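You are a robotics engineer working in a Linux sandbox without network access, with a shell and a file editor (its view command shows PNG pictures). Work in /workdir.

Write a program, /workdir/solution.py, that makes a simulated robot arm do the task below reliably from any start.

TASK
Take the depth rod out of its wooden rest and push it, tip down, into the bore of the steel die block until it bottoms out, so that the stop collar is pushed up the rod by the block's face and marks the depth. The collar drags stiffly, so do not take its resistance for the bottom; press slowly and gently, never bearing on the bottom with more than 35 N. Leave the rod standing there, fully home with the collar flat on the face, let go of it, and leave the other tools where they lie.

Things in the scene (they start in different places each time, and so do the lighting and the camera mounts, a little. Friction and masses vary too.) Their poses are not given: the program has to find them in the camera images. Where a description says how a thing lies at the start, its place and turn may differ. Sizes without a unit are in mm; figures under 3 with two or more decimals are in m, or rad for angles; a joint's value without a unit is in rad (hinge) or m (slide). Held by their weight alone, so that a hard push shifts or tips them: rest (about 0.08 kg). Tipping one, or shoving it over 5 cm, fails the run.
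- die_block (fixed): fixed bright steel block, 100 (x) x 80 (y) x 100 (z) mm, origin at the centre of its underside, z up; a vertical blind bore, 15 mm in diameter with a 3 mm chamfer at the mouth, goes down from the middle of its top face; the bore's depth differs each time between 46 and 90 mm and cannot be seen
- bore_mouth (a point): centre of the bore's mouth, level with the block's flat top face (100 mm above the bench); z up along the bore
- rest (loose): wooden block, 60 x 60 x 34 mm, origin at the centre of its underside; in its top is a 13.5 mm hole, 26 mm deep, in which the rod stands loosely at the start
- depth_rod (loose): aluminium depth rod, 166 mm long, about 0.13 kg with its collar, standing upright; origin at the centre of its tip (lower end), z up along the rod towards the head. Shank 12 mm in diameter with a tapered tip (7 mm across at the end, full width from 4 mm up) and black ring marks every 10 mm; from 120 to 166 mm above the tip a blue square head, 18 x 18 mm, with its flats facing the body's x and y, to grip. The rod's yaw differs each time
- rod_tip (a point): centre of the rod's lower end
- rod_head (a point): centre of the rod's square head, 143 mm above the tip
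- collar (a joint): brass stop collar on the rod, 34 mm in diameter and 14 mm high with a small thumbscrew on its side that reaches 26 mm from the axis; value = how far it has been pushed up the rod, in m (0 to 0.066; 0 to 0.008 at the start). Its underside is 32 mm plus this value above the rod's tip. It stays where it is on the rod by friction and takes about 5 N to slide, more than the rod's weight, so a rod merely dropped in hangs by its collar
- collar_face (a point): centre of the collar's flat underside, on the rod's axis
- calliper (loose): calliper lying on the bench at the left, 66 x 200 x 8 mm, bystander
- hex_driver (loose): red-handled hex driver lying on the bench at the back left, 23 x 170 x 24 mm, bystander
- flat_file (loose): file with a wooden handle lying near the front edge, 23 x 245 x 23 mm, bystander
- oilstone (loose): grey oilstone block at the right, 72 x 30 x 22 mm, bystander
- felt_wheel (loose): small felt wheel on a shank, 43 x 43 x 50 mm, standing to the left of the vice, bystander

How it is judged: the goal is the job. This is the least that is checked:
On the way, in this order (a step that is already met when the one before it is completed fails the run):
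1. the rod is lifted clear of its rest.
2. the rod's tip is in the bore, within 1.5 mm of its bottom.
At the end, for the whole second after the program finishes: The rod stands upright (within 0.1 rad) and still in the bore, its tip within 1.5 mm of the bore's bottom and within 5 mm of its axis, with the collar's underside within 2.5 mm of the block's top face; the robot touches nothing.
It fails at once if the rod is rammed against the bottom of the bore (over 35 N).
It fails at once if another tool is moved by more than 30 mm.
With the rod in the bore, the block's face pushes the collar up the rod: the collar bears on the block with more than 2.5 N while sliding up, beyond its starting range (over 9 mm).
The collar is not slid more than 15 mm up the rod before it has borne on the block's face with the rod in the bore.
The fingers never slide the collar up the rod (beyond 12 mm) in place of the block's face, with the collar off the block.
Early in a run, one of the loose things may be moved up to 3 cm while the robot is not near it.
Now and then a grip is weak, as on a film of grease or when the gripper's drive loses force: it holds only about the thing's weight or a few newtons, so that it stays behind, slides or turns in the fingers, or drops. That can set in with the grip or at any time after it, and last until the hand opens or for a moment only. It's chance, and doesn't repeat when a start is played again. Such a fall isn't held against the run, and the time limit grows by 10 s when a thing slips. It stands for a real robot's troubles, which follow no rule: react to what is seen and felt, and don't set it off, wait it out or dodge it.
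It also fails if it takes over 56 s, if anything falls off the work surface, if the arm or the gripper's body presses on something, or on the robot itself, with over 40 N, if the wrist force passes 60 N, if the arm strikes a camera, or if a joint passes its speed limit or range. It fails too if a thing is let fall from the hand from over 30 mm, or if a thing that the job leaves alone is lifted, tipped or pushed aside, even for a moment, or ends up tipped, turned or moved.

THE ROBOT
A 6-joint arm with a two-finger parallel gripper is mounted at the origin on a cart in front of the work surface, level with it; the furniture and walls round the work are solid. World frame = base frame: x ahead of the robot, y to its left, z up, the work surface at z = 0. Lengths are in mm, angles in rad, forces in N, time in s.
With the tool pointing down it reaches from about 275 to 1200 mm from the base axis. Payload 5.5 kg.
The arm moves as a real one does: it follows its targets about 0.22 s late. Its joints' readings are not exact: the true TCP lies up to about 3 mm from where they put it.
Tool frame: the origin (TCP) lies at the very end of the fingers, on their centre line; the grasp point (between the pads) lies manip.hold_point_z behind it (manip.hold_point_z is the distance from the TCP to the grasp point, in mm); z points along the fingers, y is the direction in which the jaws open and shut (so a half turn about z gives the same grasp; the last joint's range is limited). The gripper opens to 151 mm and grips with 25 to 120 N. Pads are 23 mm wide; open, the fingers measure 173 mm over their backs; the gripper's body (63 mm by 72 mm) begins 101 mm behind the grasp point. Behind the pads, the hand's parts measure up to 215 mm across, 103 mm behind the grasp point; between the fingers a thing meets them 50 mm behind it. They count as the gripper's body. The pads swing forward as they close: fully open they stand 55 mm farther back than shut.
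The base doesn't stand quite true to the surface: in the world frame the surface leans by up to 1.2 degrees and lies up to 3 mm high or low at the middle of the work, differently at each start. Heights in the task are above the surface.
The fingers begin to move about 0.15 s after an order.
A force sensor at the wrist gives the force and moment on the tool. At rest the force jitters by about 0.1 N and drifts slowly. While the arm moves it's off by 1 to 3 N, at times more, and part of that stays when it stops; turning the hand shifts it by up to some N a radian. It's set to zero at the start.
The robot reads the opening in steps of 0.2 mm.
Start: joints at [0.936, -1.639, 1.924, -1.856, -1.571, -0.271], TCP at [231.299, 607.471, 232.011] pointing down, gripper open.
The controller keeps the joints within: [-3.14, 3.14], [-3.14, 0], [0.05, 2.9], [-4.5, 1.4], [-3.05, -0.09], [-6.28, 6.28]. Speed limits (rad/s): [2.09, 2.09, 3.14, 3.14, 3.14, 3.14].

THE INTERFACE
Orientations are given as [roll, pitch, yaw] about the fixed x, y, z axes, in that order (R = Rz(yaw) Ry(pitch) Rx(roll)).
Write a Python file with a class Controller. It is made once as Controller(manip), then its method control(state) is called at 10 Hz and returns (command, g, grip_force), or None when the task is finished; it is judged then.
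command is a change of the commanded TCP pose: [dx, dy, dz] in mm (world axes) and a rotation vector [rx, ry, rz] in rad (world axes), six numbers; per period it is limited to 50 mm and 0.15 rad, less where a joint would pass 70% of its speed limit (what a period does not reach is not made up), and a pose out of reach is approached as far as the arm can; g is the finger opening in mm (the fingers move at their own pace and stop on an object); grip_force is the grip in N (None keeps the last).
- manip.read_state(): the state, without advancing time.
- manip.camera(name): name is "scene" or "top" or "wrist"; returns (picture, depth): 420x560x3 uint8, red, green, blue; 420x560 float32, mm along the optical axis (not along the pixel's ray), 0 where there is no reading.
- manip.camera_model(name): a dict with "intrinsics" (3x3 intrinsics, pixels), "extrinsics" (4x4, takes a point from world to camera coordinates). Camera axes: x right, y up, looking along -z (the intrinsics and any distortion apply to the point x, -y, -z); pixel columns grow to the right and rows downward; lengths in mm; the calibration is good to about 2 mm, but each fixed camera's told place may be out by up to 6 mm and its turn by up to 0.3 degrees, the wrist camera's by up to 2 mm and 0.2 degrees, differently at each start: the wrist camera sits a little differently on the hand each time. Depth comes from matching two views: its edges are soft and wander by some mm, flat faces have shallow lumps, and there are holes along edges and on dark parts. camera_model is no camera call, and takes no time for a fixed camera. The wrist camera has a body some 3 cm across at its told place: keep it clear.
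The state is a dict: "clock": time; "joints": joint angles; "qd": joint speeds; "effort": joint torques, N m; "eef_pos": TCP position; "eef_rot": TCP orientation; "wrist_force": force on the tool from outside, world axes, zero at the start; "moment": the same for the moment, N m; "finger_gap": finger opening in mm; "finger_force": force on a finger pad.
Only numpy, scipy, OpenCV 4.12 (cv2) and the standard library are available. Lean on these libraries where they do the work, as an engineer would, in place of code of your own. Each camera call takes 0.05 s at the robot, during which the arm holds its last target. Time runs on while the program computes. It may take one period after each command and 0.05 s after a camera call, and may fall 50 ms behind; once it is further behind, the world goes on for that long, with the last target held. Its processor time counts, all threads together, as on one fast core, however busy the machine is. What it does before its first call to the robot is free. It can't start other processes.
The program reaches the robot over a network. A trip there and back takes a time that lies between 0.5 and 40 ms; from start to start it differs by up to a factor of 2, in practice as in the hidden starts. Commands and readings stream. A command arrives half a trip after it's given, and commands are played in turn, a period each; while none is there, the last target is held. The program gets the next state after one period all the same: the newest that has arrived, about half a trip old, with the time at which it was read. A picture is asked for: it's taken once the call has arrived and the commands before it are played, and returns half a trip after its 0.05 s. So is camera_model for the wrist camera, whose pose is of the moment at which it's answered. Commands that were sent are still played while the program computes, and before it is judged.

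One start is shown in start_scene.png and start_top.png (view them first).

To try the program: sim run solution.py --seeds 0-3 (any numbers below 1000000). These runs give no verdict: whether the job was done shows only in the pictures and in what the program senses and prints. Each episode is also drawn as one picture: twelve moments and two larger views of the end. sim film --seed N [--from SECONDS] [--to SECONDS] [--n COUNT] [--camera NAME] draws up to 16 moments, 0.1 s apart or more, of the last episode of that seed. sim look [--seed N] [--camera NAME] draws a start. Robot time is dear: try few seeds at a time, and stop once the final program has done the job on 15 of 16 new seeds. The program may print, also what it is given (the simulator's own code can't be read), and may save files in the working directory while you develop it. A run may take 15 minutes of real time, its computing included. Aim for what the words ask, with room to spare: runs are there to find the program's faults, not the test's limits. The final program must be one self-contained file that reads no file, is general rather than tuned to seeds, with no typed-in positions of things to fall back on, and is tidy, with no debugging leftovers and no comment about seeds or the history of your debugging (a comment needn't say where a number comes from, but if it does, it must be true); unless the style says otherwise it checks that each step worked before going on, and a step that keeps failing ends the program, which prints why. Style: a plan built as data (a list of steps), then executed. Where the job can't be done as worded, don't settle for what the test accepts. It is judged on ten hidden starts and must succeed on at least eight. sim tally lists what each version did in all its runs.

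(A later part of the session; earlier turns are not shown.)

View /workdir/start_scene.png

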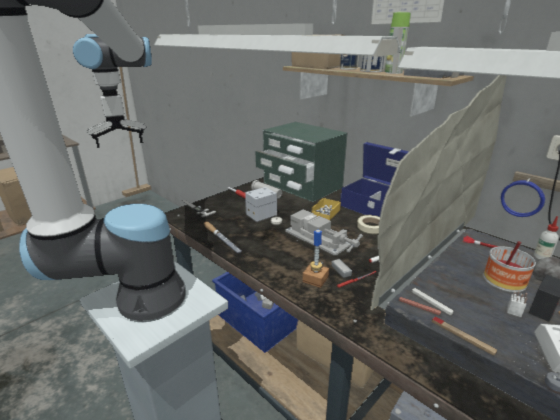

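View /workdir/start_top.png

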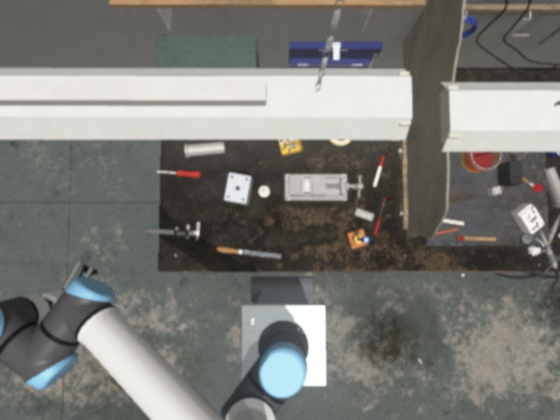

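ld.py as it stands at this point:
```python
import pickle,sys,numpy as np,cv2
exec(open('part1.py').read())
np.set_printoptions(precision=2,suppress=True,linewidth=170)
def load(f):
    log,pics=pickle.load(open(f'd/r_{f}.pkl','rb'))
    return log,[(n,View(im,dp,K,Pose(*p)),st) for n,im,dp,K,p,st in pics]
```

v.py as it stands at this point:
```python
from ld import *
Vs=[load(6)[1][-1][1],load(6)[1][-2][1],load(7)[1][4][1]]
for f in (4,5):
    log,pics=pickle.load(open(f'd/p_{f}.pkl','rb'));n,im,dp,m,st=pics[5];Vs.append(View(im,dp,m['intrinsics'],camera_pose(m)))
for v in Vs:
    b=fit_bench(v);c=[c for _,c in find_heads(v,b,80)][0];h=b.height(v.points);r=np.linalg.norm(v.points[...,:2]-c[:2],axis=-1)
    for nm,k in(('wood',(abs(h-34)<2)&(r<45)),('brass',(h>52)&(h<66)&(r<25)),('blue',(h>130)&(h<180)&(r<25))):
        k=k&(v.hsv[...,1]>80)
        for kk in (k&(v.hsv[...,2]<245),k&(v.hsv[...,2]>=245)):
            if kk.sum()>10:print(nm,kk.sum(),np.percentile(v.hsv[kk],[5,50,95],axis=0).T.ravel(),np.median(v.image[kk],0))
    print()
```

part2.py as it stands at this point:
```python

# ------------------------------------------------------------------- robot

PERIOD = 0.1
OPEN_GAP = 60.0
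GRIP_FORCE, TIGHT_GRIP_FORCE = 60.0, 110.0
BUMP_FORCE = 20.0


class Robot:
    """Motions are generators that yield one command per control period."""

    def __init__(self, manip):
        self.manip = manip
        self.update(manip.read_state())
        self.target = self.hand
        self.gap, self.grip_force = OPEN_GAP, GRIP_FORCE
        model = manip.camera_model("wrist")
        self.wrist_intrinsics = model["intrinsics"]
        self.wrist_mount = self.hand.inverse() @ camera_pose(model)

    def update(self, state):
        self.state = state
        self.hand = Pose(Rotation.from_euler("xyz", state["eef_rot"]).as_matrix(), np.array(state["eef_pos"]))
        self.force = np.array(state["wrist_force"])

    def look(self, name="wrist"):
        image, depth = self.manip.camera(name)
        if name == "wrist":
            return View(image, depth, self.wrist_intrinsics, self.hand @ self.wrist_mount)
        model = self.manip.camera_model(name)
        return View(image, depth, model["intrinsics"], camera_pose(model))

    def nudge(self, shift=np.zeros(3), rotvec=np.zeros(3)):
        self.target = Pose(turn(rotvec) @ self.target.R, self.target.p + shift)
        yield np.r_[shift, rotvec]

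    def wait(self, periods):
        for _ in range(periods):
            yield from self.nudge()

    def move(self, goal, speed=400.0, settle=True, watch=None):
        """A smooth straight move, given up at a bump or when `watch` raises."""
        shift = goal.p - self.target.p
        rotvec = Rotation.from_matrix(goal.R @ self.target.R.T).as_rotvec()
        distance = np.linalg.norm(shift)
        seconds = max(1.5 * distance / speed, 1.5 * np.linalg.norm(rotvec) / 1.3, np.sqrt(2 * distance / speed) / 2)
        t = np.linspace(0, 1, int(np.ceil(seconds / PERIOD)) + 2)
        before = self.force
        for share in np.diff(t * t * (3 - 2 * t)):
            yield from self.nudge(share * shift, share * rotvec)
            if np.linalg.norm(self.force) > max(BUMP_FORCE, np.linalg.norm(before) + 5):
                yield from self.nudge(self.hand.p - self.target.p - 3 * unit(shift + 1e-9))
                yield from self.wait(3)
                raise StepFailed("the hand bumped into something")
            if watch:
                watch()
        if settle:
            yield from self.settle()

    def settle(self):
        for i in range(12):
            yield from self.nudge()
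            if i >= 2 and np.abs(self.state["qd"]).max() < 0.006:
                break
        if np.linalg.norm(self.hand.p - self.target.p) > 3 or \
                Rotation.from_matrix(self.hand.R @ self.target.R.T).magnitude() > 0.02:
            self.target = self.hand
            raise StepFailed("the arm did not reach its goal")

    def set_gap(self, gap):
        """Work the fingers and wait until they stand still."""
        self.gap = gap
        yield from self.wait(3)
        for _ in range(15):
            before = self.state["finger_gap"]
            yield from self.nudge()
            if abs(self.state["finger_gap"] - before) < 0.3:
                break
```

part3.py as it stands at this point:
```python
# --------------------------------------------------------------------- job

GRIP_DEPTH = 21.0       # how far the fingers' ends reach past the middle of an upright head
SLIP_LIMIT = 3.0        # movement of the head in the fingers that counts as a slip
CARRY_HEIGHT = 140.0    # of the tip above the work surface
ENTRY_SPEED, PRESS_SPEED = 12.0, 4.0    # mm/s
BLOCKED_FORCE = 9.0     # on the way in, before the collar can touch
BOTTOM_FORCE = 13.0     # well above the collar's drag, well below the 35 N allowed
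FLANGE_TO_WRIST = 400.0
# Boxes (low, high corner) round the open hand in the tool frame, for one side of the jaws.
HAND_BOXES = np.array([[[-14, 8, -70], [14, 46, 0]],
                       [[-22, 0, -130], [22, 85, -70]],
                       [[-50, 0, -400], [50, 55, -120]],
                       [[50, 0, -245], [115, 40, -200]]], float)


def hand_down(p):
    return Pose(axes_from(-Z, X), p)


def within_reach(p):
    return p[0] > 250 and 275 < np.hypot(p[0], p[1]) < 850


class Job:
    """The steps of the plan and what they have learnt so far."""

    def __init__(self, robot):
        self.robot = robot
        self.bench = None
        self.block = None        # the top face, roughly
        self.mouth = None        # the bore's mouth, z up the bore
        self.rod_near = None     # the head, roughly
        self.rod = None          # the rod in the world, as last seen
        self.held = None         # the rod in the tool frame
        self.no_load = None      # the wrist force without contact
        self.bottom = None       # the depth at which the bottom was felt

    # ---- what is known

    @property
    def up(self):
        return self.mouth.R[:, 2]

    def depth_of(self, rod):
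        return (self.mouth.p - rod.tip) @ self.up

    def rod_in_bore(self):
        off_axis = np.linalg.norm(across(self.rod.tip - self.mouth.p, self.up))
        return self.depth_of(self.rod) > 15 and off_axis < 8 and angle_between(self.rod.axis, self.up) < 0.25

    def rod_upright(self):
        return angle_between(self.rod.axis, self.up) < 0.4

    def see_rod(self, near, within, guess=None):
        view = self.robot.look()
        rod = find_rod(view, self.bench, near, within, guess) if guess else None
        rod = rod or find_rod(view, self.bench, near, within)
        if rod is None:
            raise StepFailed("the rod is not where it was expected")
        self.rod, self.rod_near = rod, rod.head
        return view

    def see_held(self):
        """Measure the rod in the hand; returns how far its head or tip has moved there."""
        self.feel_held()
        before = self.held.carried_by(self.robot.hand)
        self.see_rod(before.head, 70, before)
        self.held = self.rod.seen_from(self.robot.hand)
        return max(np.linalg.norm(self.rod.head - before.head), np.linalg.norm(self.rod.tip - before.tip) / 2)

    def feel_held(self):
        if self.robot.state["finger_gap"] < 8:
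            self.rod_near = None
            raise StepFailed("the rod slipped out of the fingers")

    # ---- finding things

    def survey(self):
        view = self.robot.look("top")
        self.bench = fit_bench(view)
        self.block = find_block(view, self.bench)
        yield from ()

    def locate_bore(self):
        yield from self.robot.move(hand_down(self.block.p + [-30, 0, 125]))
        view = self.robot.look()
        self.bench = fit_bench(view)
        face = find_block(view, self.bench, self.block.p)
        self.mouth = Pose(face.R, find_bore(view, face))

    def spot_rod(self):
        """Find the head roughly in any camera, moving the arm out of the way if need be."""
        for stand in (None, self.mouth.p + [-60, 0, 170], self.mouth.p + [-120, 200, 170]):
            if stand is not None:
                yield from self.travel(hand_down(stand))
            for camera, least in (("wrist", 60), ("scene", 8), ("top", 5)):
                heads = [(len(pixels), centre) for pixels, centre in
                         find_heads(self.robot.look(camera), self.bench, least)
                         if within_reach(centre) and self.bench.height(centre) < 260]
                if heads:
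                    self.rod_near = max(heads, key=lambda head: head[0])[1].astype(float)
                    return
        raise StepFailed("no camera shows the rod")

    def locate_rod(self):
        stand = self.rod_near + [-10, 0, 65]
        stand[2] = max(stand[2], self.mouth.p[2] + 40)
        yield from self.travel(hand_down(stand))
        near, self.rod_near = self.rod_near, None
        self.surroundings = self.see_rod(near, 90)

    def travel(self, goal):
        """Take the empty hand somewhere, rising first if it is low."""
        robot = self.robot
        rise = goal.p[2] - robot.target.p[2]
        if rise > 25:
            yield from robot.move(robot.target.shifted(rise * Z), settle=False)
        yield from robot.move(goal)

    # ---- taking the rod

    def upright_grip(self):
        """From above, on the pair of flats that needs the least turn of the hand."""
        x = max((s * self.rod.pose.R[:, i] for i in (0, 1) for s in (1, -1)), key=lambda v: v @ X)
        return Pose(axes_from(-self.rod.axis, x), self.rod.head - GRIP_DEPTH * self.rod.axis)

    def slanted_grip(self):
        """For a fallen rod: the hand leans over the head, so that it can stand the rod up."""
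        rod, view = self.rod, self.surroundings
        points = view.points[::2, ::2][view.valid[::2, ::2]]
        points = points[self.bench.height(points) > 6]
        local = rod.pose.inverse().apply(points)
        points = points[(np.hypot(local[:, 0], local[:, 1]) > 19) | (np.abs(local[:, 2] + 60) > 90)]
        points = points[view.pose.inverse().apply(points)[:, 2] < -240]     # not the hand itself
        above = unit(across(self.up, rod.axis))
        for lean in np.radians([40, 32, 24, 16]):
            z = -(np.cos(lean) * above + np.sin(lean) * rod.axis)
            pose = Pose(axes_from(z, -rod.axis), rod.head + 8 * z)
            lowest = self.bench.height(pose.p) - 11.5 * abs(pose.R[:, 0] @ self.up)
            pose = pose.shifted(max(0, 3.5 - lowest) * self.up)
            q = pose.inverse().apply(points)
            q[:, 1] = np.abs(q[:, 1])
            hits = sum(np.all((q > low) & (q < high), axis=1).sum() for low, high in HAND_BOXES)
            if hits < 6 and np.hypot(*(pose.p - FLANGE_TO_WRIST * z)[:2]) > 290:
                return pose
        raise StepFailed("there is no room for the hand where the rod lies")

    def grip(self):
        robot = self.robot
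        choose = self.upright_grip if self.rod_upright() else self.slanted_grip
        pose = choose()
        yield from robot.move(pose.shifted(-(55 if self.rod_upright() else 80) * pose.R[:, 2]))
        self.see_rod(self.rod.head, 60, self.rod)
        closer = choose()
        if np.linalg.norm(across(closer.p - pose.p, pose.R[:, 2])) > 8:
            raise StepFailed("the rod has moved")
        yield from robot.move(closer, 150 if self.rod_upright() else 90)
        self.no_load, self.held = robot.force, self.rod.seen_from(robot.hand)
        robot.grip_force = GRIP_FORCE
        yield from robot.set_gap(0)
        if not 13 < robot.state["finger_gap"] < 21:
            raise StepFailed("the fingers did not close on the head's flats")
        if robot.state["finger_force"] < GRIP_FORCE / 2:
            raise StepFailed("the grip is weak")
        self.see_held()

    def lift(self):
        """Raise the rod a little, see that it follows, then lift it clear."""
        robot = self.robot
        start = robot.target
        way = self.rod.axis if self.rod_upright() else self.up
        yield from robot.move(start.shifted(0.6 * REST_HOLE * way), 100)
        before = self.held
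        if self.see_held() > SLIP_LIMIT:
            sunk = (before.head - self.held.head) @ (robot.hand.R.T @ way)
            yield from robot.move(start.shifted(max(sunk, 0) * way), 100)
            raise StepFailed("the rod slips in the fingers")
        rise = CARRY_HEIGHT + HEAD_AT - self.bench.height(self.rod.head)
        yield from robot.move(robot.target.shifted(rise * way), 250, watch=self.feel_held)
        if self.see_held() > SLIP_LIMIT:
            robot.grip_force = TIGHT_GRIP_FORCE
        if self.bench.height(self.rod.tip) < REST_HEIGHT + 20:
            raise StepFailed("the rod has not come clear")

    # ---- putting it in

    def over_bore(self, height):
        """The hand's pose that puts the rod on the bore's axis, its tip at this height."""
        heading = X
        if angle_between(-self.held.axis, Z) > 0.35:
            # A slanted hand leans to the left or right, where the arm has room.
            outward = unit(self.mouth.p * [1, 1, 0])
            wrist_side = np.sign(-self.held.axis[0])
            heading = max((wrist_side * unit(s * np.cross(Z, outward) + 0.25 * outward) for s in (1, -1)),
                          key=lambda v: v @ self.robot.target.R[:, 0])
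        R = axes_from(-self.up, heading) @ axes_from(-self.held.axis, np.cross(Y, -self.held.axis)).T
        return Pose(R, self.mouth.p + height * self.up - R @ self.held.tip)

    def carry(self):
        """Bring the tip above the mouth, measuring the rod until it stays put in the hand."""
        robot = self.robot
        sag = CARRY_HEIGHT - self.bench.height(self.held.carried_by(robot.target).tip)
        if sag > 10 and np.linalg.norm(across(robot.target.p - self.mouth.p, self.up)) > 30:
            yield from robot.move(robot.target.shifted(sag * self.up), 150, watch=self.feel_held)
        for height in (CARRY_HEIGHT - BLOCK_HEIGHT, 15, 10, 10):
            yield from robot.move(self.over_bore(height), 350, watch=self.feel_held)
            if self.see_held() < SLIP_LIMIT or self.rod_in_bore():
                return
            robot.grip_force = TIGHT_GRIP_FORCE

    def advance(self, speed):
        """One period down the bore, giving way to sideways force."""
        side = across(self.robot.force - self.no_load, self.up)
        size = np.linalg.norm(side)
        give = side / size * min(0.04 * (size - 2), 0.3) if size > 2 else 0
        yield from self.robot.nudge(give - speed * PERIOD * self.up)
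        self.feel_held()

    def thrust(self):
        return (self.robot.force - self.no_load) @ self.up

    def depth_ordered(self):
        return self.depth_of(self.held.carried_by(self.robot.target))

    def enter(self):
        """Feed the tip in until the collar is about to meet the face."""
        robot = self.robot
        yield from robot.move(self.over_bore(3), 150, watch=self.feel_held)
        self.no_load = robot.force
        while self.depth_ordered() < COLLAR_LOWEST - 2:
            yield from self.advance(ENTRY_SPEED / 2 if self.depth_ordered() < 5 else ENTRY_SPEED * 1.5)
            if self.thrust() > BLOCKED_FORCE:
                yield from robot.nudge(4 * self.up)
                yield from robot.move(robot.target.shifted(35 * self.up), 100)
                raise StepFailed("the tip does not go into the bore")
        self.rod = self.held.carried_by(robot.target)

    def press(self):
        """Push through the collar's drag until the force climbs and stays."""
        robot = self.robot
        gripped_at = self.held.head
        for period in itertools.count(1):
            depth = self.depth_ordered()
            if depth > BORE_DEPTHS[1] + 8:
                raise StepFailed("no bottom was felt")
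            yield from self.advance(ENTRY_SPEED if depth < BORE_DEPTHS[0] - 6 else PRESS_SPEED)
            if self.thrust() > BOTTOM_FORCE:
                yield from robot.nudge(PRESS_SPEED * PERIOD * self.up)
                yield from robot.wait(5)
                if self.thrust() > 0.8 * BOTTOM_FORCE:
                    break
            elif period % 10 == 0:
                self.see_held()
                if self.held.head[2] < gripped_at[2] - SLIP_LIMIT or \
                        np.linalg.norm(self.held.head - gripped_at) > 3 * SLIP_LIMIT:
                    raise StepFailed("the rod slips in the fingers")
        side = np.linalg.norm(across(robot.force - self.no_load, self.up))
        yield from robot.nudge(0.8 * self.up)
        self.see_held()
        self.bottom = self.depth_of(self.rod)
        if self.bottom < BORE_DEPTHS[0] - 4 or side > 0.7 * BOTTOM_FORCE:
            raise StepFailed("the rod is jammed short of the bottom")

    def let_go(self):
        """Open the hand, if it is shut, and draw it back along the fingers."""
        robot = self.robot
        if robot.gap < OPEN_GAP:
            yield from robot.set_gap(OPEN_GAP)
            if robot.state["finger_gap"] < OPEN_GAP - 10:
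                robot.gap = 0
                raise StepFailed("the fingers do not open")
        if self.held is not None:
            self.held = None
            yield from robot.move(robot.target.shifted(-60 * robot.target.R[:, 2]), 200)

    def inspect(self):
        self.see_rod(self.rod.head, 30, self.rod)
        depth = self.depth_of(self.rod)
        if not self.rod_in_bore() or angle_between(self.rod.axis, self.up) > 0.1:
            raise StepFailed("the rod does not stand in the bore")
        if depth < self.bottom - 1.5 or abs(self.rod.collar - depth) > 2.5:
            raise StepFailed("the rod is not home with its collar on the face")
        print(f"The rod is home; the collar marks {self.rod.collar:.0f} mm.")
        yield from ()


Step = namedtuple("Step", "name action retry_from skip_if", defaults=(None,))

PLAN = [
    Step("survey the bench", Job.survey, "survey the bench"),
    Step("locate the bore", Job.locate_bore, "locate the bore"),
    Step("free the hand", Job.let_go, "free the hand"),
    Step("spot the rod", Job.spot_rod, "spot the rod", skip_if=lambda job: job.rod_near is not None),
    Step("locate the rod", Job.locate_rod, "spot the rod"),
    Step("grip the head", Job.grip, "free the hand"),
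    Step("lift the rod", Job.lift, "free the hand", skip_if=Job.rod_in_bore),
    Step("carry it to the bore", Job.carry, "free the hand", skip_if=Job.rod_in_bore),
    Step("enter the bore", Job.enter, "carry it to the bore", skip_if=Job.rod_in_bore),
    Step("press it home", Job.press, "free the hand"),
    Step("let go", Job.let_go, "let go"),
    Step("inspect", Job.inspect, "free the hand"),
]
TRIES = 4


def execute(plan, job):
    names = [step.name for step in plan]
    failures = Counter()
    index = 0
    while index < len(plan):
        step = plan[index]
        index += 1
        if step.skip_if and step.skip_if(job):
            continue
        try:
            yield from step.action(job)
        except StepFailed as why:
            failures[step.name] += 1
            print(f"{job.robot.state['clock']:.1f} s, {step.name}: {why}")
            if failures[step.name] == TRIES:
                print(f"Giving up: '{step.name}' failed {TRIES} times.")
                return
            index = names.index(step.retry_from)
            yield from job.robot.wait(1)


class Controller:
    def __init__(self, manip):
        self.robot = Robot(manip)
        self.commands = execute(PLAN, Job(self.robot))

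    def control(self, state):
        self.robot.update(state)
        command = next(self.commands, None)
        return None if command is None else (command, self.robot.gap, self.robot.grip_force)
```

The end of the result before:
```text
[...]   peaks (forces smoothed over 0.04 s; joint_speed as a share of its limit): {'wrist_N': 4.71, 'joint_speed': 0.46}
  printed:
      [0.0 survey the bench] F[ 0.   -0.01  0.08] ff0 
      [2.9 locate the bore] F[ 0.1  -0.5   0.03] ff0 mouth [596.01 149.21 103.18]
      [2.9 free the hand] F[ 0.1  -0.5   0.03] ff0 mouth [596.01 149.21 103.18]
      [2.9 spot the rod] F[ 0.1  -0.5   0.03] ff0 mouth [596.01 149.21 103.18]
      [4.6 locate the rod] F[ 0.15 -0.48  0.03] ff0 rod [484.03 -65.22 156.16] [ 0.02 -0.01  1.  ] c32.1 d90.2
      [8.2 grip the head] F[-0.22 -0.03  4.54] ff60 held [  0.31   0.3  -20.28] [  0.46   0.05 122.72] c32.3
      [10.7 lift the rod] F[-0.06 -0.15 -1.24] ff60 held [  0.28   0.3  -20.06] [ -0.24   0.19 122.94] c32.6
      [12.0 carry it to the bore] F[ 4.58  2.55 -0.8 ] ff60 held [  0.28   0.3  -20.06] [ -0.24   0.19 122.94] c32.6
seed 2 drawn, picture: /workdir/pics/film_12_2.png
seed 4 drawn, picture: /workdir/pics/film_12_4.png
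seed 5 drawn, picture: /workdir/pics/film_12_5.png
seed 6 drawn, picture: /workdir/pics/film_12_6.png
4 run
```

```bash
cd /workdir; cat > v.py <<'E'
from ld import *
Vs=[]
for i in range(4):
    d=pickle.load(open(f'd/start_{i}.pkl','rb'))
    Vs.append([View(*d[n][0],d[n][1]['intrinsics'],camera_pose(d[n][1])) for n in('top','scene')])
im=np.zeros((600,1600,3),np.uint8)
for i,vs in enumerate(Vs):
  for v,c in zip(vs,((0,255,0),(0,128,255))):
    P=v.points[v.valid];P=P[(P[:,1]>-300)&(P[:,1]<450)&(P[:,0]>560)&(P[:,0]<950)&(P[:,2]>400)&(P[:,2]<990)]
    im[(1000-P[:,2]).astype(int),(P[:,0]-560+400*i).astype(int)]=c
    print(i,np.percentile(P[:,0],[.5,3]),np.percentile(P[P[:,0]<700,2],[.5,3]))
im[::100]=80;im[:,40::100]=80
cv2.imwrite('a.png',im)
E
python3 v.py
```

View /workdir/a.png

View /workdir/pics/film_12_6.png

```text
0 [640.27 643.48] [613.75 640.33]
0 [629.33 632.14] [635.17 639.18]
1 [622.4  625.52] [609.11 644.  ]
1 [622.37 625.15] [628.63 632.8 ]
2 [643.5  646.48] [586.2  628.33]
2 [646.59 649.09] [628.25 632.25]
3 [637.04 639.73] [609.9  641.89]
3 [630.07 633.12] [628.78 634.69]
```

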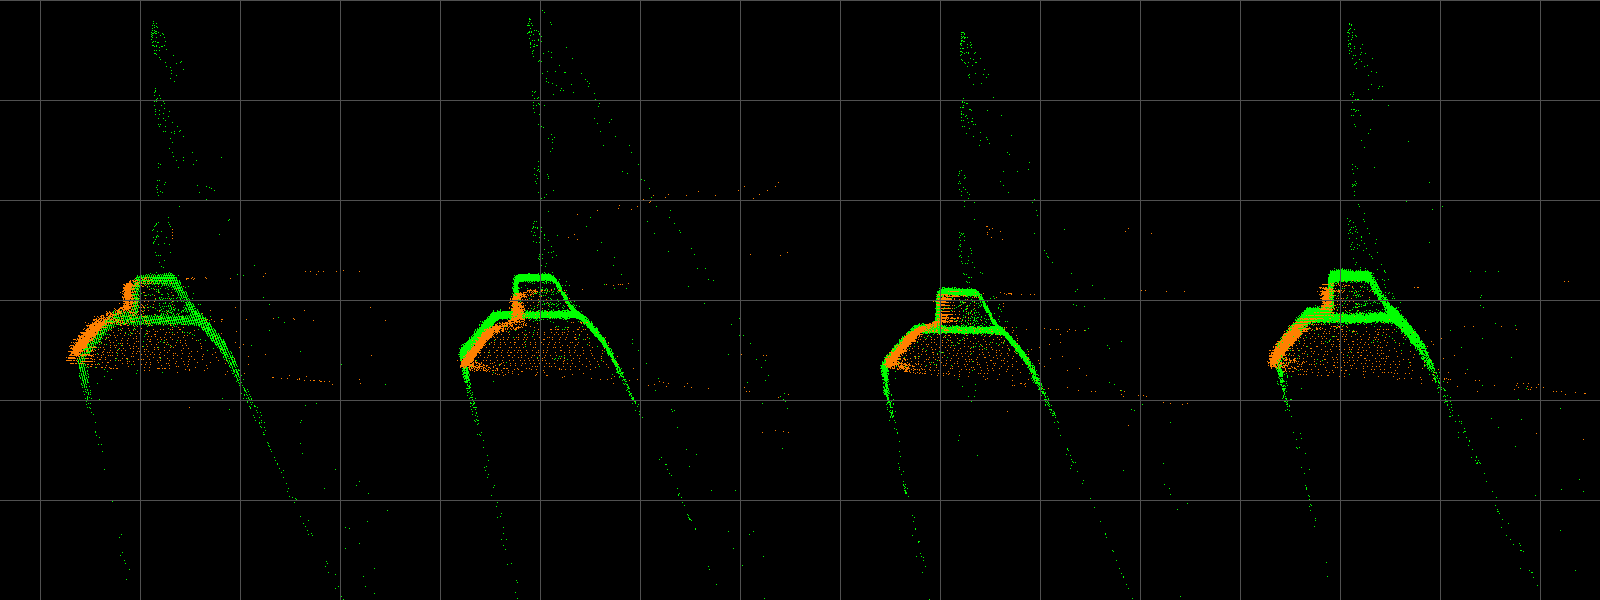

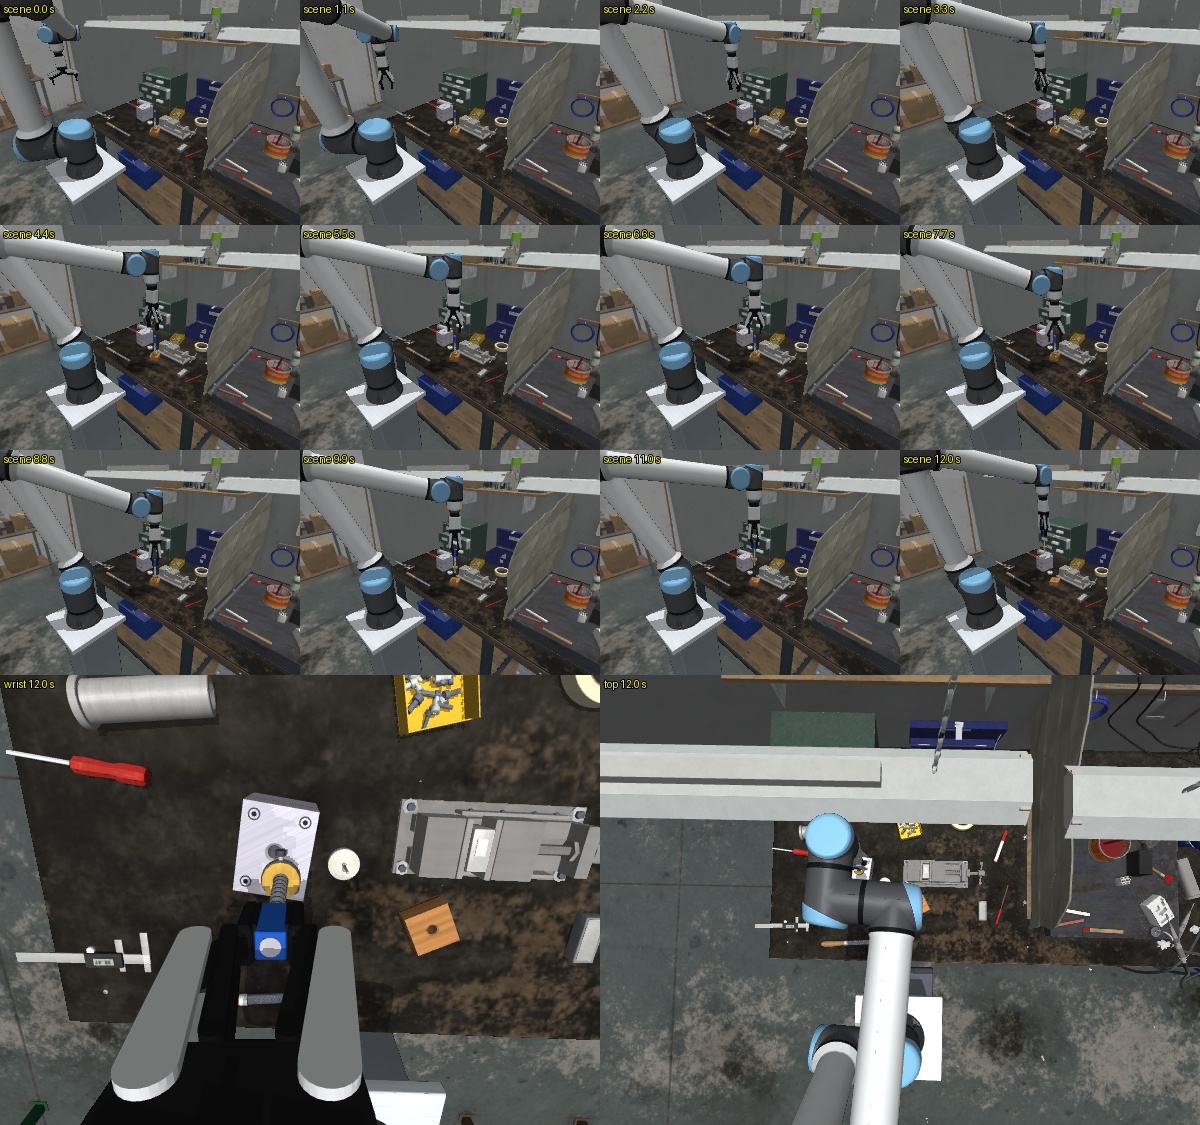

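```bash
cd /workdir; python3 - <<'E'
s=open('part2.py').read()
a=s.index('    def move(');b=s.index('    def set_gap')
s=s[:a]+'''    def move(self, goal, speed=350.0, settle=True, watch=None):
        """Go to a pose, given up at a bump or when `watch` raises."""
        for _ in range(3):
            yield from self.glide(goal, speed, watch)
            if not settle:
                return
            for period in range(12):
                yield from self.nudge()
                if period >= 2 and np.abs(self.state["qd"]).max() < 0.006:
                    break
            if np.linalg.norm(self.hand.p - goal.p) < 3 and np.abs(self.hand.R - goal.R).max() < 0.02:
                return
            self.target, speed = self.hand, speed / 2
        raise StepFailed("the arm does not reach its goal")

    def glide(self, goal, speed, watch):
        """A straight line; the fingers swing the short way while the hand twists about them."""
        start = self.target
        shift = goal.p - start.p
        swing = Rotation.align_vectors(goal.R[:, 2], start.R[:, 2])[0].as_rotvec()
        rest = (turn(swing) @ start.R).T @ goal.R
        twist = np.arctan2(rest[1, 0], rest[0, 0])
        if abs(twist) > 1 and abs(self.state["joints"][5] + twist) > LAST_JOINT_ROOM:
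            twist -= 2 * np.pi * np.sign(twist)
        seconds = max(np.linalg.norm(shift) / speed, np.hypot(twist, 2 * np.linalg.norm(swing)) / TURN_SPEED)
        rates = np.convolve(np.ones(int(seconds / PERIOD) + 1), np.ones(4 if seconds > 0.5 else 2))
        before = np.linalg.norm(self.force)
        for share in np.cumsum(rates) / rates.sum():
            R = turn(share * swing) @ start.R @ turn(share * twist * Z)
            yield from self.nudge(start.p + share * shift - self.target.p,
                                  Rotation.from_matrix(R @ self.target.R.T).as_rotvec())
            if np.linalg.norm(self.force) > max(BUMP_FORCE, before + 5):
                yield from self.nudge(np.clip(self.hand.p - self.target.p + 0.2 * self.force, -28, 28))
                yield from self.wait(3)
                raise StepFailed("the hand bumped into something")
            if watch:
                watch()

'''+s[b:]
s=s.replace("BUMP_FORCE = 20.0\n","BUMP_FORCE = 20.0\nTURN_SPEED = 1.35        # rad/s\nLAST_JOINT_ROOM = 4.8    # rad either way; leaves some of the range for the base's turning\n")
open('part2.py','w').write(s)

s=open('part3.py').read()
s=s.replace('''def hand_down(p):
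    return Pose(axes_from(-Z, X), p)


''','')
s=s.replace("FLANGE_TO_WRIST = 400.0\n","WRIST_BACK = 400.0      # from the fingers' ends to the middle of the wrist\nWRIST_ROOM = 85.0       # kept between the middle of the wrist and anything overhead\n")
s=s.replace("FLANGE_TO_WRIST","WRIST_BACK")
s=s.replace("[[-50, 0, -400], [50, 55, -120]],","[[-50, 0, -300], [50, 55, -120]],\n                       [[-120, 0, -520], [120, 120, -300]],")
s=s.replace('''        self.block = None ''','''        self.furniture = None    # points of tall things round the work
        self.wrist_limit = None  # how far ahead the wrist may go at the lamp's height
        self.surroundings = None  # the wrist camera's view of the rod before the grip
        self.aloft = False       # nothing but the fingers carries the rod
        self.block = None ''')
s=s.replace('''    def see_rod(self''','''    def holds_rod_aloft(self):
        return self.aloft and self.robot.state["finger_gap"] > 8 and not self.rod_in_bore()

    def lean_for(self, x, length):
        """The lean towards the base that keeps the wrist, `length` above x, off the lamp."""
        return np.arcsin(np.clip((x - self.wrist_limit) / length, 0, 0.4))

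    def facing(self, point, ahead, distance):
        """The hand looking down on a point, with the camera on the side of the base."""
        lean = self.lean_for(point[0] + ahead, WRIST_BACK + distance)
        R = axes_from(np.sin(lean) * X - np.cos(lean) * Z, -X)
        return Pose(R, point - R @ [ahead, 0, distance])

    def short_of_lamp(self, pose):
        wrist = pose.p - WRIST_BACK * pose.R[:, 2]
        return pose.shifted(-max(wrist[0] - self.wrist_limit, 0) * X)

    def see_rod(self''')
s=s.replace('''        self.block = find_block(view, self.bench)
''','''        self.block = find_block(view, self.bench)
        points = view.points[view.valid]
        # The arm itself starts out short of x = 400.
        self.furniture = points[(points[:, 2] > 220) & (points[:, 0] > 400)]
        overhead = self.furniture[(self.furniture[:, 2] > 500) & (np.abs(self.furniture[:, 1] - self.block.p[1]) < 150)]
        self.wrist_limit = np.percentile(overhead[:, 0], 1) - WRIST_ROOM if len(overhead) > 100 else np.inf
''')
s=s.replace("hand_down(self.block.p + [-30, 0, 125])","self.facing(self.block.p, 30, 125)")
s=s.replace("(None, self.mouth.p + [-60, 0, 170], self.mouth.p + [-120, 200, 170])","(None, self.mouth.p - 60 * X, self.mouth.p + 200 * Y)")
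s=s.replace("hand_down(stand))\n            for","self.facing(stand, 0, 170))\n            for")
s=s.replace('''        stand = self.rod_near + [-10, 0, 65]
        stand[2] = max(stand[2], self.mouth.p[2] + 40)
        yield from self.travel(hand_down(stand))
''','''        distance = max(65, self.mouth.p[2] + 40 - self.rod_near[2])
        yield from self.travel(self.facing(self.rod_near, 10, distance))
''')
s=s.replace('''        """From above, on the pair of flats that needs the least turn of the hand."""
        x = max((s * self.rod.pose.R[:, i] for i in (0, 1) for s in (1, -1)), key=lambda v: v @ X)
        return Pose(axes_from(-self.rod.axis, x), self.rod.head - GRIP_DEPTH * self.rod.axis)
''','''        """From above, on the flats that need the least turn, leaning as the lamp demands."""
        rod = self.rod
        x = min((s * rod.pose.R[:, i] for i in (0, 1) for s in (1, -1)), key=lambda v: v @ X)
        lean = max(self.lean_for(self.mouth.p[0] + 540 * self.up[0], WRIST_BACK),
                   self.lean_for(rod.head[0] + WRIST_BACK * rod.axis[0], WRIST_BACK * abs(x[0])))
        z = -(np.cos(lean) * rod.axis + np.sin(lean) * x)
        return Pose(axes_from(z, x), rod.head + GRIP_DEPTH * z)
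''')
s=s.replace('''        above = unit(''','''        points = np.vstack([points, self.furniture])
        above = unit(''')
s=s.replace('''        rise = CARRY_HEIGHT + HEAD_AT - self.bench.height(self.rod.head)
        yield from robot.move(robot.target.shifted(rise * way), 250, watch=self.feel_held)
        if self.see_held() > SLIP_LIMIT:
            robot.grip_force = TIGHT_GRIP_FORCE
        if self.bench.height(self.rod.tip) < REST_HEIGHT + 20:
            raise StepFailed("the rod has not come clear")
''','''        self.aloft = True
        rise = CARRY_HEIGHT - self.bench.height(self.rod.tip)
        yield from robot.move(robot.target.shifted(rise * way), 220, watch=self.feel_held)
        if self.see_held() > SLIP_LIMIT:
            robot.grip_force = TIGHT_GRIP_FORCE

    def stand_up(self):
        """Swing a rod that was picked up lying until it hangs tip down."""
        robot = self.robot
        place = robot.target.p + (CARRY_HEIGHT + HEAD_AT - self.bench.height(robot.target.p)) * Z
        for R in (robot.target.R, self.over_bore(0).R):
            yield from robot.move(self.short_of_lamp(Pose(R, place)), 250, R is not robot.target.R, self.feel_held)
        self.see_held()
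''')
a=s.index("        heading = X\n");b=s.index("        R = axes_from(-self.up, heading)")
s=s[:a]+'''        # A slight lean goes towards the base, away from the lamp; a strong one to the open left side.
        heading = -X if angle_between(-self.held.axis, Z) < 0.45 else -np.sign(self.held.axis[0]) * Y
'''+s[b:]
s=s.replace('''        if self.robot.state["finger_gap"] < 8:
            self.rod_near = None
''','''        if self.robot.state["finger_gap"] < 8:
            self.rod_near, self.aloft = None, False
''')
s=s.replace("        if self.held is not None:\n            self.held = None\n","        if self.held is not None:\n            self.held, self.aloft = None, False\n")
a=s.index("PLAN = [");b=s.index("TRIES = 4")
s=s[:a]+'''PLAN = [
    Step("survey the bench", Job.survey, "survey the bench"),
    Step("locate the bore", Job.locate_bore, "locate the bore"),
    Step("free the hand", Job.let_go, "free the hand", [Job.holds_rod_aloft]),
    Step("spot the rod", Job.spot_rod, "spot the rod", [Job.holds_rod_aloft, Job.rod_spotted]),
    Step("locate the rod", Job.locate_rod, "spot the rod", [Job.holds_rod_aloft]),
    Step("grip the head", Job.grip, "free the hand", [Job.holds_rod_aloft]),
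    Step("lift the rod", Job.lift, "free the hand", [Job.holds_rod_aloft, Job.rod_in_bore]),
    Step("stand it up", Job.stand_up, "free the hand", [Job.rod_upright]),
    Step("carry it to the bore", Job.carry, "free the hand", [Job.rod_in_bore]),
    Step("enter the bore", Job.enter, "free the hand", [Job.rod_in_bore]),
    Step("press it home", Job.press, "free the hand"),
    Step("let go", Job.let_go, "let go"),
    Step("inspect", Job.inspect, "free the hand"),
]
'''+s[b:]
s=s.replace('defaults=(None,))','defaults=[()])').replace("if step.skip_if and step.skip_if(job):","if any(condition(job) for condition in step.skip_if):")
s=s.replace('''    def rod_upright(self):''','''    def rod_spotted(self):
        return self.rod_near is not None

    def rod_upright(self):''')
s=s.replace("self.over_bore(height), 350,","self.over_bore(height), 300,")
s=s.replace("ENTRY_SPEED / 2 if self.depth_ordered() < 5 else ENTRY_SPEED * 1.5","ENTRY_SPEED * (0.6 if self.depth_ordered() < 5 else 1.8)")
open('part3.py','w').write(s)
E
cat part1.py part2.py part3.py dbg.py > dev.py; sim run dev.py --seeds 4,6,7,8
```

```text
seed 4: ran (24.42 s)
  peaks (forces smoothed over 0.04 s; joint_speed as a share of its limit): {'wrist_N': 15.89, 'joint_speed': 0.53}
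  printed:
      [0.0 survey the bench] F[-0.05  0.01 -0.06] ff0 
      [2.9 locate the bore] F[ 0.6   0.21 -0.04] ff0 mouth [603.13 134.33  97.91]
      [2.9 free the hand] F[ 0.6   0.21 -0.04] ff0 mouth [603.13 134.33  97.91]
      [2.9 spot the rod] F[ 0.6   0.21 -0.04] ff0 mouth [603.13 134.33  97.91]
      [5.0 locate the rod] F[0.7  0.24 0.07] ff0 rod [ 480.87 -169.19  152.82] [0.01 0.   1.  ] c38.5 d89.8
      [7.9 grip the head] F[0.61 0.2  3.39] ff60 held [  0.17  -0.2  -20.85] [ 20.39   0.05 120.71] c39.2
      [10.3 lift the rod] F[ 0.61  0.02 -1.39] ff64 held [  1.08  -0.12 -16.09] [ 21.53  -0.23 125.44] c38.9
      [12.4 carry it to the bore] F[ 0.77 -0.03 -0.97] ff114 held [  1.07  -0.31 -15.75] [ 21.01  -0.37 125.85] c38.8
      [15.8 enter the bore] F[ 0.34  0.02 -1.23] ff114 held [  1.07  -0.31 -15.75] [ 21.01  -0.37 125.85] c38.8
      [21.3 press it home] F[-1.64  0.29 14.67] ff117 held [  1.13  -0.27 -15.73] [ 22.76  -0.36 125.63] c54.0 bottom 54.06977085118185
      [23.1 let go] F[0.66 0.07 0.09] ff0 rod [605.41 134.31 186.81] [0.02 0.   1.  ] c54.0 d54.1
    The rod is home; the collar marks 54 mm.
      [23.1 inspect] F[0.66 0.07 0.09] ff0 rod [604.03 134.31 187.24] [0.01 0.   1.  ] c53.6 d53.7
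    saved d/r_10.pkl
seed 6: ran (26.21 s)
  peaks (forces smoothed over 0.04 s; joint_speed as a share of its limit): {'wrist_N': 16.93, 'joint_speed': 0.53}
  printed:
      [0.0 survey the bench] F[ 0.   -0.01  0.08] ff0 
      [2.9 locate the bore] F[-0.63 -0.4   0.03] ff0 mouth [595.82 150.24 103.1 ]
      [2.9 free the hand] F[-0.63 -0.4   0.03] ff0 mouth [595.82 150.24 103.1 ]
      [2.9 spot the rod] F[-0.63 -0.4   0.03] ff0 mouth [595.82 150.24 103.1 ]
      [4.6 locate the rod] F[-0.6  -0.48  0.04] ff0 rod [484.15 -64.18 155.68] [ 0.01 -0.01  1.  ] c32.4 d90.9
      [8.0 grip the head] F[-0.74 -0.52  4.2 ] ff60 held [  0.6    0.5  -20.51] [ 16.12   1.45 121.65] c32.8
      [10.5 lift the rod] F[-0.62 -0.6  -1.34] ff60 held [  0.57   0.54 -20.46] [ 17.17   0.8  121.57] c32.6
      [12.4 carry it to the bore] F[-0.75 -0.5  -1.16] ff60 held [  0.61   0.44 -20.53] [ 17.01   0.55 121.52] c32.2
      [15.9 enter the bore] F[-0.62 -0.45 -1.45] ff60 held [  0.61   0.44 -20.53] [ 17.01   0.55 121.52] c32.2
      [23.2 press it home] F[-2.68 -0.5  15.3 ] ff62 held [  0.73   0.31 -20.87] [ 18.75   0.58 120.99] c60.6 bottom 60.47971117305494
      [24.8 let go] F[-0.67 -0.23 -0.05] ff0 rod [598.17 149.49 185.58] [ 0.03 -0.01  1.  ] c60.6 d60.5
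    The rod is home; the collar marks 60 mm.
      [24.8 inspect] F[-0.67 -0.23 -0.05] ff0 rod [597.96 149.24 186.1 ] [ 0.02 -0.01  1.  ] c60.2 d60.0
    saved d/r_11.pkl
seed 7: ran (34.57 s)
  peaks (forces smoothed over 0.04 s; joint_speed as a share of its limit): {'wrist_N': 15.07, 'joint_speed': 0.55}
  printed:
      [0.0 survey the bench] F[-0.05  0.03  0.04] ff0 
      [2.8 locate the bore] F[-0.42  0.26  0.03] ff0 mouth [586.62 181.48 103.93]
      [2.8 free the hand] F[-0.42  0.26  0.03] ff0 mouth [586.62 181.48 103.93]
      [2.8 spot the rod] F[-0.42  0.26  0.03] ff0 mouth [586.62 181.48 103.93]
      [5.0 locate the rod] F[-0.32  0.04  0.15] ff0 rod [ 406.88 -149.66  149.67] [-0.02 -0.02  1.  ] c39.2 d89.1
      [8.4 grip the head] F[-0.58  0.21  3.97] ff60 held [  0.08  -0.63 -20.26] [ 13.5   -0.32 122.11] c39.5
      [10.8 lift the rod] F[-0.25  0.13 -1.24] ff60 held [  0.1   -0.71 -20.37] [ 13.93  -0.18 121.96] c39.3
      [13.1 carry it to the bore] F[-0.55  0.03 -1.29] ff60 held [  0.15  -0.62 -20.15] [ 14.09  -0.49 122.17] c39.4
      [16.6 enter the bore] F[-0.33  0.2  -1.16] ff60 held [  0.15  -0.62 -20.15] [ 14.09  -0.49 122.17] c39.4
      [31.4 press it home] F[-2.39 -0.49 13.58] ff62 held [  0.11  -0.6  -20.36] [ 15.71  -0.47 121.79] c89.3 bottom 89.24915190120419
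      [33.2 let go] F[-0.43 -0.07 -0.14] ff0 rod [587.26 180.4  157.67] [ 0.   -0.02  1.  ] c89.3 d89.2
    The rod is home; the collar marks 89 mm.
      [33.2 inspect] F[-0.43 -0.07 -0.14] ff0 rod [584.98 179.98 157.88] [-0.01 -0.03  1.  ] c89.3 d89.0
    saved d/r_13.pkl
seed 8: ran (28.46 s)
  peaks (forces smoothed over 0.04 s; joint_speed as a share of its limit): {'wrist_N': 15.31, 'joint_speed': 0.55}
  printed:
      [0.0 survey the bench] F[-0.04 -0.1   0.04] ff0 
      [2.8 locate the bore] F[0.78 0.19 0.1 ] ff0 mouth [599.51 188.54  97.65]
      [2.8 free the hand] F[0.78 0.19 0.1 ] ff0 mouth [599.51 188.54  97.65]
      [2.8 spot the rod] F[0.78 0.19 0.1 ] ff0 mouth [599.51 188.54  97.65]
      [4.8 locate the rod] F[ 0.91  0.64 -0.05] ff0 rod [430.63 -60.81 152.08] [ 0.01 -0.01  1.  ] c32.9 d89.2
      [7.6 grip the head] F[0.35 0.82 4.2 ] ff60 held [  0.37  -0.7  -20.24] [ 17.21  -0.36 121.76] c33.8
      [10.1 lift the rod] F[ 0.72  0.45 -1.35] ff60 held [  0.19  -0.87 -20.2 ] [ 16.57  -0.64 121.85] c33.5
      [12.1 carry it to the bore] F[ 0.68  0.52 -1.15] ff60 held [  0.09  -0.79 -20.29] [ 17.17  -0.27 121.68] c33.6
      [15.6 enter the bore] F[ 0.69  0.91 -1.06] ff60 held [  0.09  -0.79 -20.29] [ 17.17  -0.27 121.68] c33.6
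      [25.4 press it home] F[-1.04 -0.15 14.23] ff62 held [  0.26  -0.79 -20.37] [ 17.96  -0.68 121.53] c70.2 bottom 70.50297434343518
      [27.1 let go] F[0.72 0.17 0.08] ff0 rod [601.16 188.19 170.14] [ 0.01 -0.    1.  ] c70.2 d70.5
    The rod is home; the collar marks 70 mm.
      [27.1 inspect] F[0.72 0.17 0.08] ff0 rod [598.89 188.25 170.54] [ 0.01 -0.01  1.  ] c70.4 d70.1
    saved d/r_12.pkl
seed 4 drawn, picture: /workdir/pics/film_16_4.png
seed 6 drawn, picture: /workdir/pics/film_16_6.png
seed 7 drawn, picture: /workdir/pics/film_16_7.png
seed 8 drawn, picture: /workdir/pics/film_16_8.png
4 run
```

View /workdir/pics/film_16_7.png

```bash
cd /workdir; cat > drop.py <<'E'

# dev only: let the rod go once, low over the bench, to exercise the recovery
_carry = [s for s in PLAN if s.name.startswith('carry')][0]
_done = []
def _c(job):
    if not _done:
        _done.append(1)
        r = job.robot
        k = int(job.mouth.p[0] * 100) % 4
        tip = np.array([400., 40., 0]); tip[2] = 8 - job.bench.height(tip)
        yield from r.move(Pose(r.target.R, np.r_[tip[:2], r.target.p[2]]))
        a = int(job.mouth.p[1]) % 8 * np.pi / 4
        R = turn(0.3 * np.array([np.cos(a), np.sin(a), 0])) @ r.target.R
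        yield from r.move(Pose(R, tip - R @ job.held.tip), 200)
        yield from r.set_gap(80)
        yield from r.move(r.target.shifted(130 * Z), 200)
        yield from r.set_gap(0)
        job.feel_held()
    yield from _carry.action(job)
PLAN[PLAN.index(_carry)] = _carry._replace(action=_c)
E
cat part1.py part2.py part3.py dbg.py drop.py > dev2.py; sim run dev2.py --seeds 3,6
```

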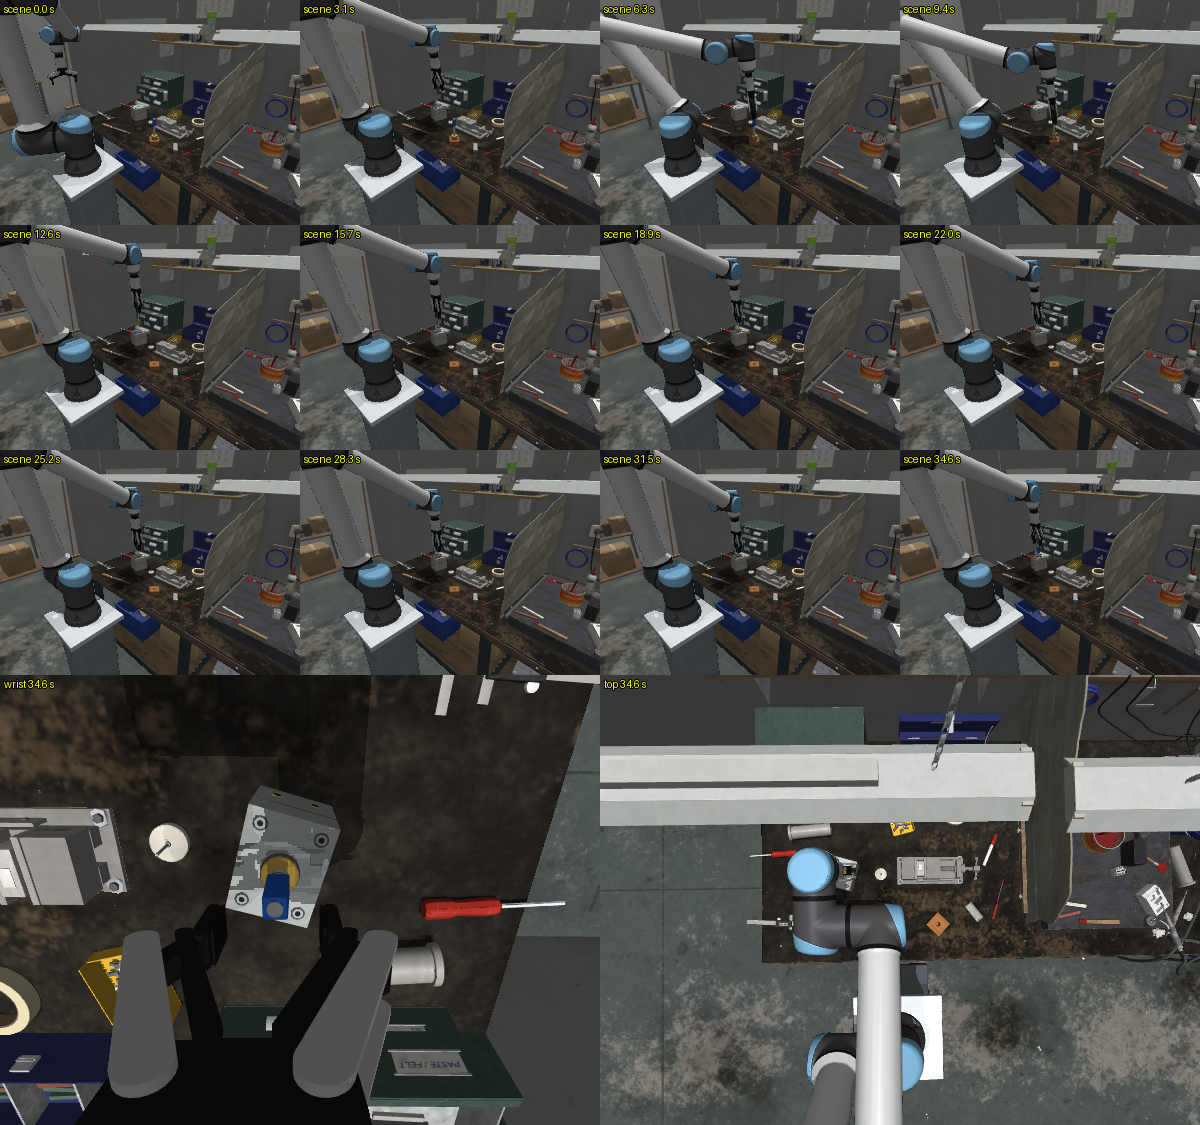

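```text
seed 3: ran (24.06 s, 0.09 s of it while the program computed)
  peaks (forces smoothed over 0.04 s; joint_speed as a share of its limit): {'wrist_N': 4.81, 'joint_speed': 0.6}
  printed:
      [0.0 survey the bench] F[-0.01  0.08 -0.13] ff0 
      [2.7 locate the bore] F[-0.25 -0.04 -0.3 ] ff0 mouth [361.2  250.68  96.49]
      [2.7 free the hand] F[-0.25 -0.04 -0.3 ] ff0 mouth [361.2  250.68  96.49]
      [2.7 spot the rod] F[-0.25 -0.04 -0.3 ] ff0 mouth [361.2  250.68  96.49]
      [4.9 locate the rod] F[-0.31  0.15 -0.2 ] ff0 rod [ 456.04 -117.72  147.87] [-0.02 -0.01  1.  ] c33.6 d90.8
      [8.3 grip the head] F[-0.4   0.47  4.09] ff60 held [  0.07  -0.41 -20.65] [  1.29   0.64 122.34] c33.4
      [10.7 lift the rod] F[-0.08 -0.13 -1.88] ff60 held [  0.09  -0.37 -20.56] [  0.38   0.37 122.43] c33.5
    16.9 s, carry it to the bore: the rod slipped out of the fingers
      [18.8 free the hand] F[-0.14  0.05 -0.36] ff0 rod [ 453.03 -119.86  278.54] [-0.02 -0.01  1.  ] c33.5 d-40.0
      [18.8 spot the rod] F[-0.14  0.05 -0.36] ff0 rod [ 453.03 -119.86  278.54] [-0.02 -0.01  1.  ] c33.5 d-40.0
      [20.6 locate the rod] F[-0.13  0.08 -0.08] ff0 rod [511.58  19.75  10.35] [ 0.99 -0.12 -0.02] c33.2 d82.5
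      [20.6 grip the head] F[-0.13  0.08 -0.08] ff0 rod [511.58  19.75  10.35] [ 0.99 -0.12 -0.02] c33.2 d82.5
    20.6 s, grip the head: there is no room for the hand where the rod lies
      [20.8 free the hand] F[-0.31 -0.07 -0.2 ] ff0 rod [511.58  19.75  10.35] [ 0.99 -0.12 -0.02] c33.2 d82.5
      [21.3 locate the rod] F[-0.24 -0.13 -0.21] ff0 rod [511.57  19.78  10.53] [ 0.99 -0.12 -0.02] c33.5 d82.2
      [21.3 grip the head] F[-0.24 -0.13 -0.21] ff0 rod [511.57  19.78  10.53] [ 0.99 -0.12 -0.02] c33.5 d82.2
    21.3 s, grip the head: there is no room for the hand where the rod lies
      [21.4 free the hand] F[-0.23 -0.19 -0.05] ff0 rod [511.57  19.78  10.53] [ 0.99 -0.12 -0.02] c33.5 d82.2
      [21.9 locate the rod] F[-0.18 -0.12 -0.05] ff0 rod [511.55  19.72  10.5 ] [ 0.99 -0.11 -0.01] c33.4 d82.8
      [21.9 grip the head] F[-0.18 -0.12 -0.05] ff0 rod [511.55  19.72  10.5 ] [ 0.99 -0.11 -0.01] c33.4 d82.8
    21.9 s, grip the head: there is no room for the hand where the rod lies
      [22.1 free the hand] F[-0.22 -0.2  -0.02] ff0 rod [511.55  19.72  10.5 ] [ 0.99 -0.11 -0.01] c33.4 d82.8
      [22.6 locate the rod] F[-0.19 -0.22 -0.03] ff0 rod [511.58  19.72  10.7 ] [ 0.99 -0.11 -0.01] c33.1 d82.9
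      [22.6 grip the head] F[-0.19 -0.22 -0.03] ff0 rod [511.58  19.72  10.7 ] [ 0.99 -0.11 -0.01] c33.1 d82.9
    22.6 s, grip the head: there is no room for the hand where the rod lies
    Giving up: 'grip the head' failed 4 times.
    saved d/r_14.pkl
seed 6: ran (23.87 s)
  peaks (forces smoothed over 0.04 s; joint_speed as a share of its limit): {'wrist_N': 4.75, 'joint_speed': 0.53}
  printed:
      [0.0 survey the bench] F[ 0.   -0.01  0.08] ff0 
      [2.9 locate the bore] F[-0.63 -0.4   0.03] ff0 mouth [595.82 150.24 103.1 ]
      [2.9 free the hand] F[-0.63 -0.4   0.03] ff0 mouth [595.82 150.24 103.1 ]
      [2.9 spot the rod] F[-0.63 -0.4   0.03] ff0 mouth [595.82 150.24 103.1 ]
      [4.6 locate the rod] F[-0.6  -0.48  0.04] ff0 rod [484.15 -64.18 155.68] [ 0.01 -0.01  1.  ] c32.4 d90.9
      [8.0 grip the head] F[-0.74 -0.52  4.2 ] ff60 held [  0.6    0.5  -20.51] [ 16.12   1.45 121.65] c32.8
      [10.5 lift the rod] F[-0.62 -0.6  -1.34] ff60 held [  0.57   0.54 -20.46] [ 17.17   0.8  121.57] c32.6
    16.3 s, carry it to the bore: the rod slipped out of the fingers
      [18.2 free the hand] F[-0.52 -0.6  -0.29] ff0 rod [484.56 -67.09 286.82] [ 0.01 -0.01  1.  ] c32.6 d-40.3
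      [18.2 spot the rod] F[-0.52 -0.6  -0.29] ff0 rod [484.56 -67.09 286.82] [ 0.01 -0.01  1.  ] c32.6 d-40.3
      [20.3 locate the rod] F[-0.74 -0.17  0.09] ff0 rod [267.9   55.67  17.43] [-0.99  0.16 -0.06] c32.3 d78.7
      [20.3 grip the head] F[-0.74 -0.17  0.09] ff0 rod [267.9   55.67  17.43] [-0.99  0.16 -0.06] c32.3 d78.7
    20.3 s, grip the head: there is no room for the hand where the rod lies
      [20.5 free the hand] F[-0.59 -0.24  0.17] ff0 rod [267.9   55.67  17.43] [-0.99  0.16 -0.06] c32.3 d78.7
      [21.2 locate the rod] F[-0.67 -0.45 -0.03] ff0 rod [267.85  55.77  17.53] [-0.98  0.16 -0.07] c32.5 d78.1
      [21.2 grip the head] F[-0.67 -0.45 -0.03] ff0 rod [267.85  55.77  17.53] [-0.98  0.16 -0.07] c32.5 d78.1
    21.2 s, grip the head: there is no room for the hand where the rod lies
      [21.3 free the hand] F[-0.59 -0.4   0.04] ff0 rod [267.85  55.77  17.53] [-0.98  0.16 -0.07] c32.5 d78.1
      [21.8 locate the rod] F[-0.55 -0.45  0.09] ff0 rod [267.61  55.65  17.47] [-0.99  0.16 -0.06] c32.1 d78.7
      [21.8 grip the head] F[-0.55 -0.45  0.09] ff0 rod [267.61  55.65  17.47] [-0.99  0.16 -0.06] c32.1 d78.7
    21.8 s, grip the head: there is no room for the hand where the rod lies
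      [22.0 free the hand] F[-0.5  -0.46  0.07] ff0 rod [267.61  55.65  17.47] [-0.99  0.16 -0.06] c32.1 d78.7
      [22.5 locate the rod] F[-0.61 -0.46  0.06] ff0 rod [267.66  55.46  17.26] [-0.99  0.16 -0.06] c32.3 d79.5
      [22.5 grip the head] F[-0.61 -0.46  0.06] ff0 rod [267.66  55.46  17.26] [-0.99  0.16 -0.06] c32.3 d79.5
    22.5 s, grip the head: there is no room for the hand where the rod lies
    Giving up: 'grip the head' failed 4 times.
    saved d/r_15.pkl
seed 3 drawn, picture: /workdir/pics/film_18_3.png
seed 6 drawn, picture: /workdir/pics/film_18_6.png
2 run
```

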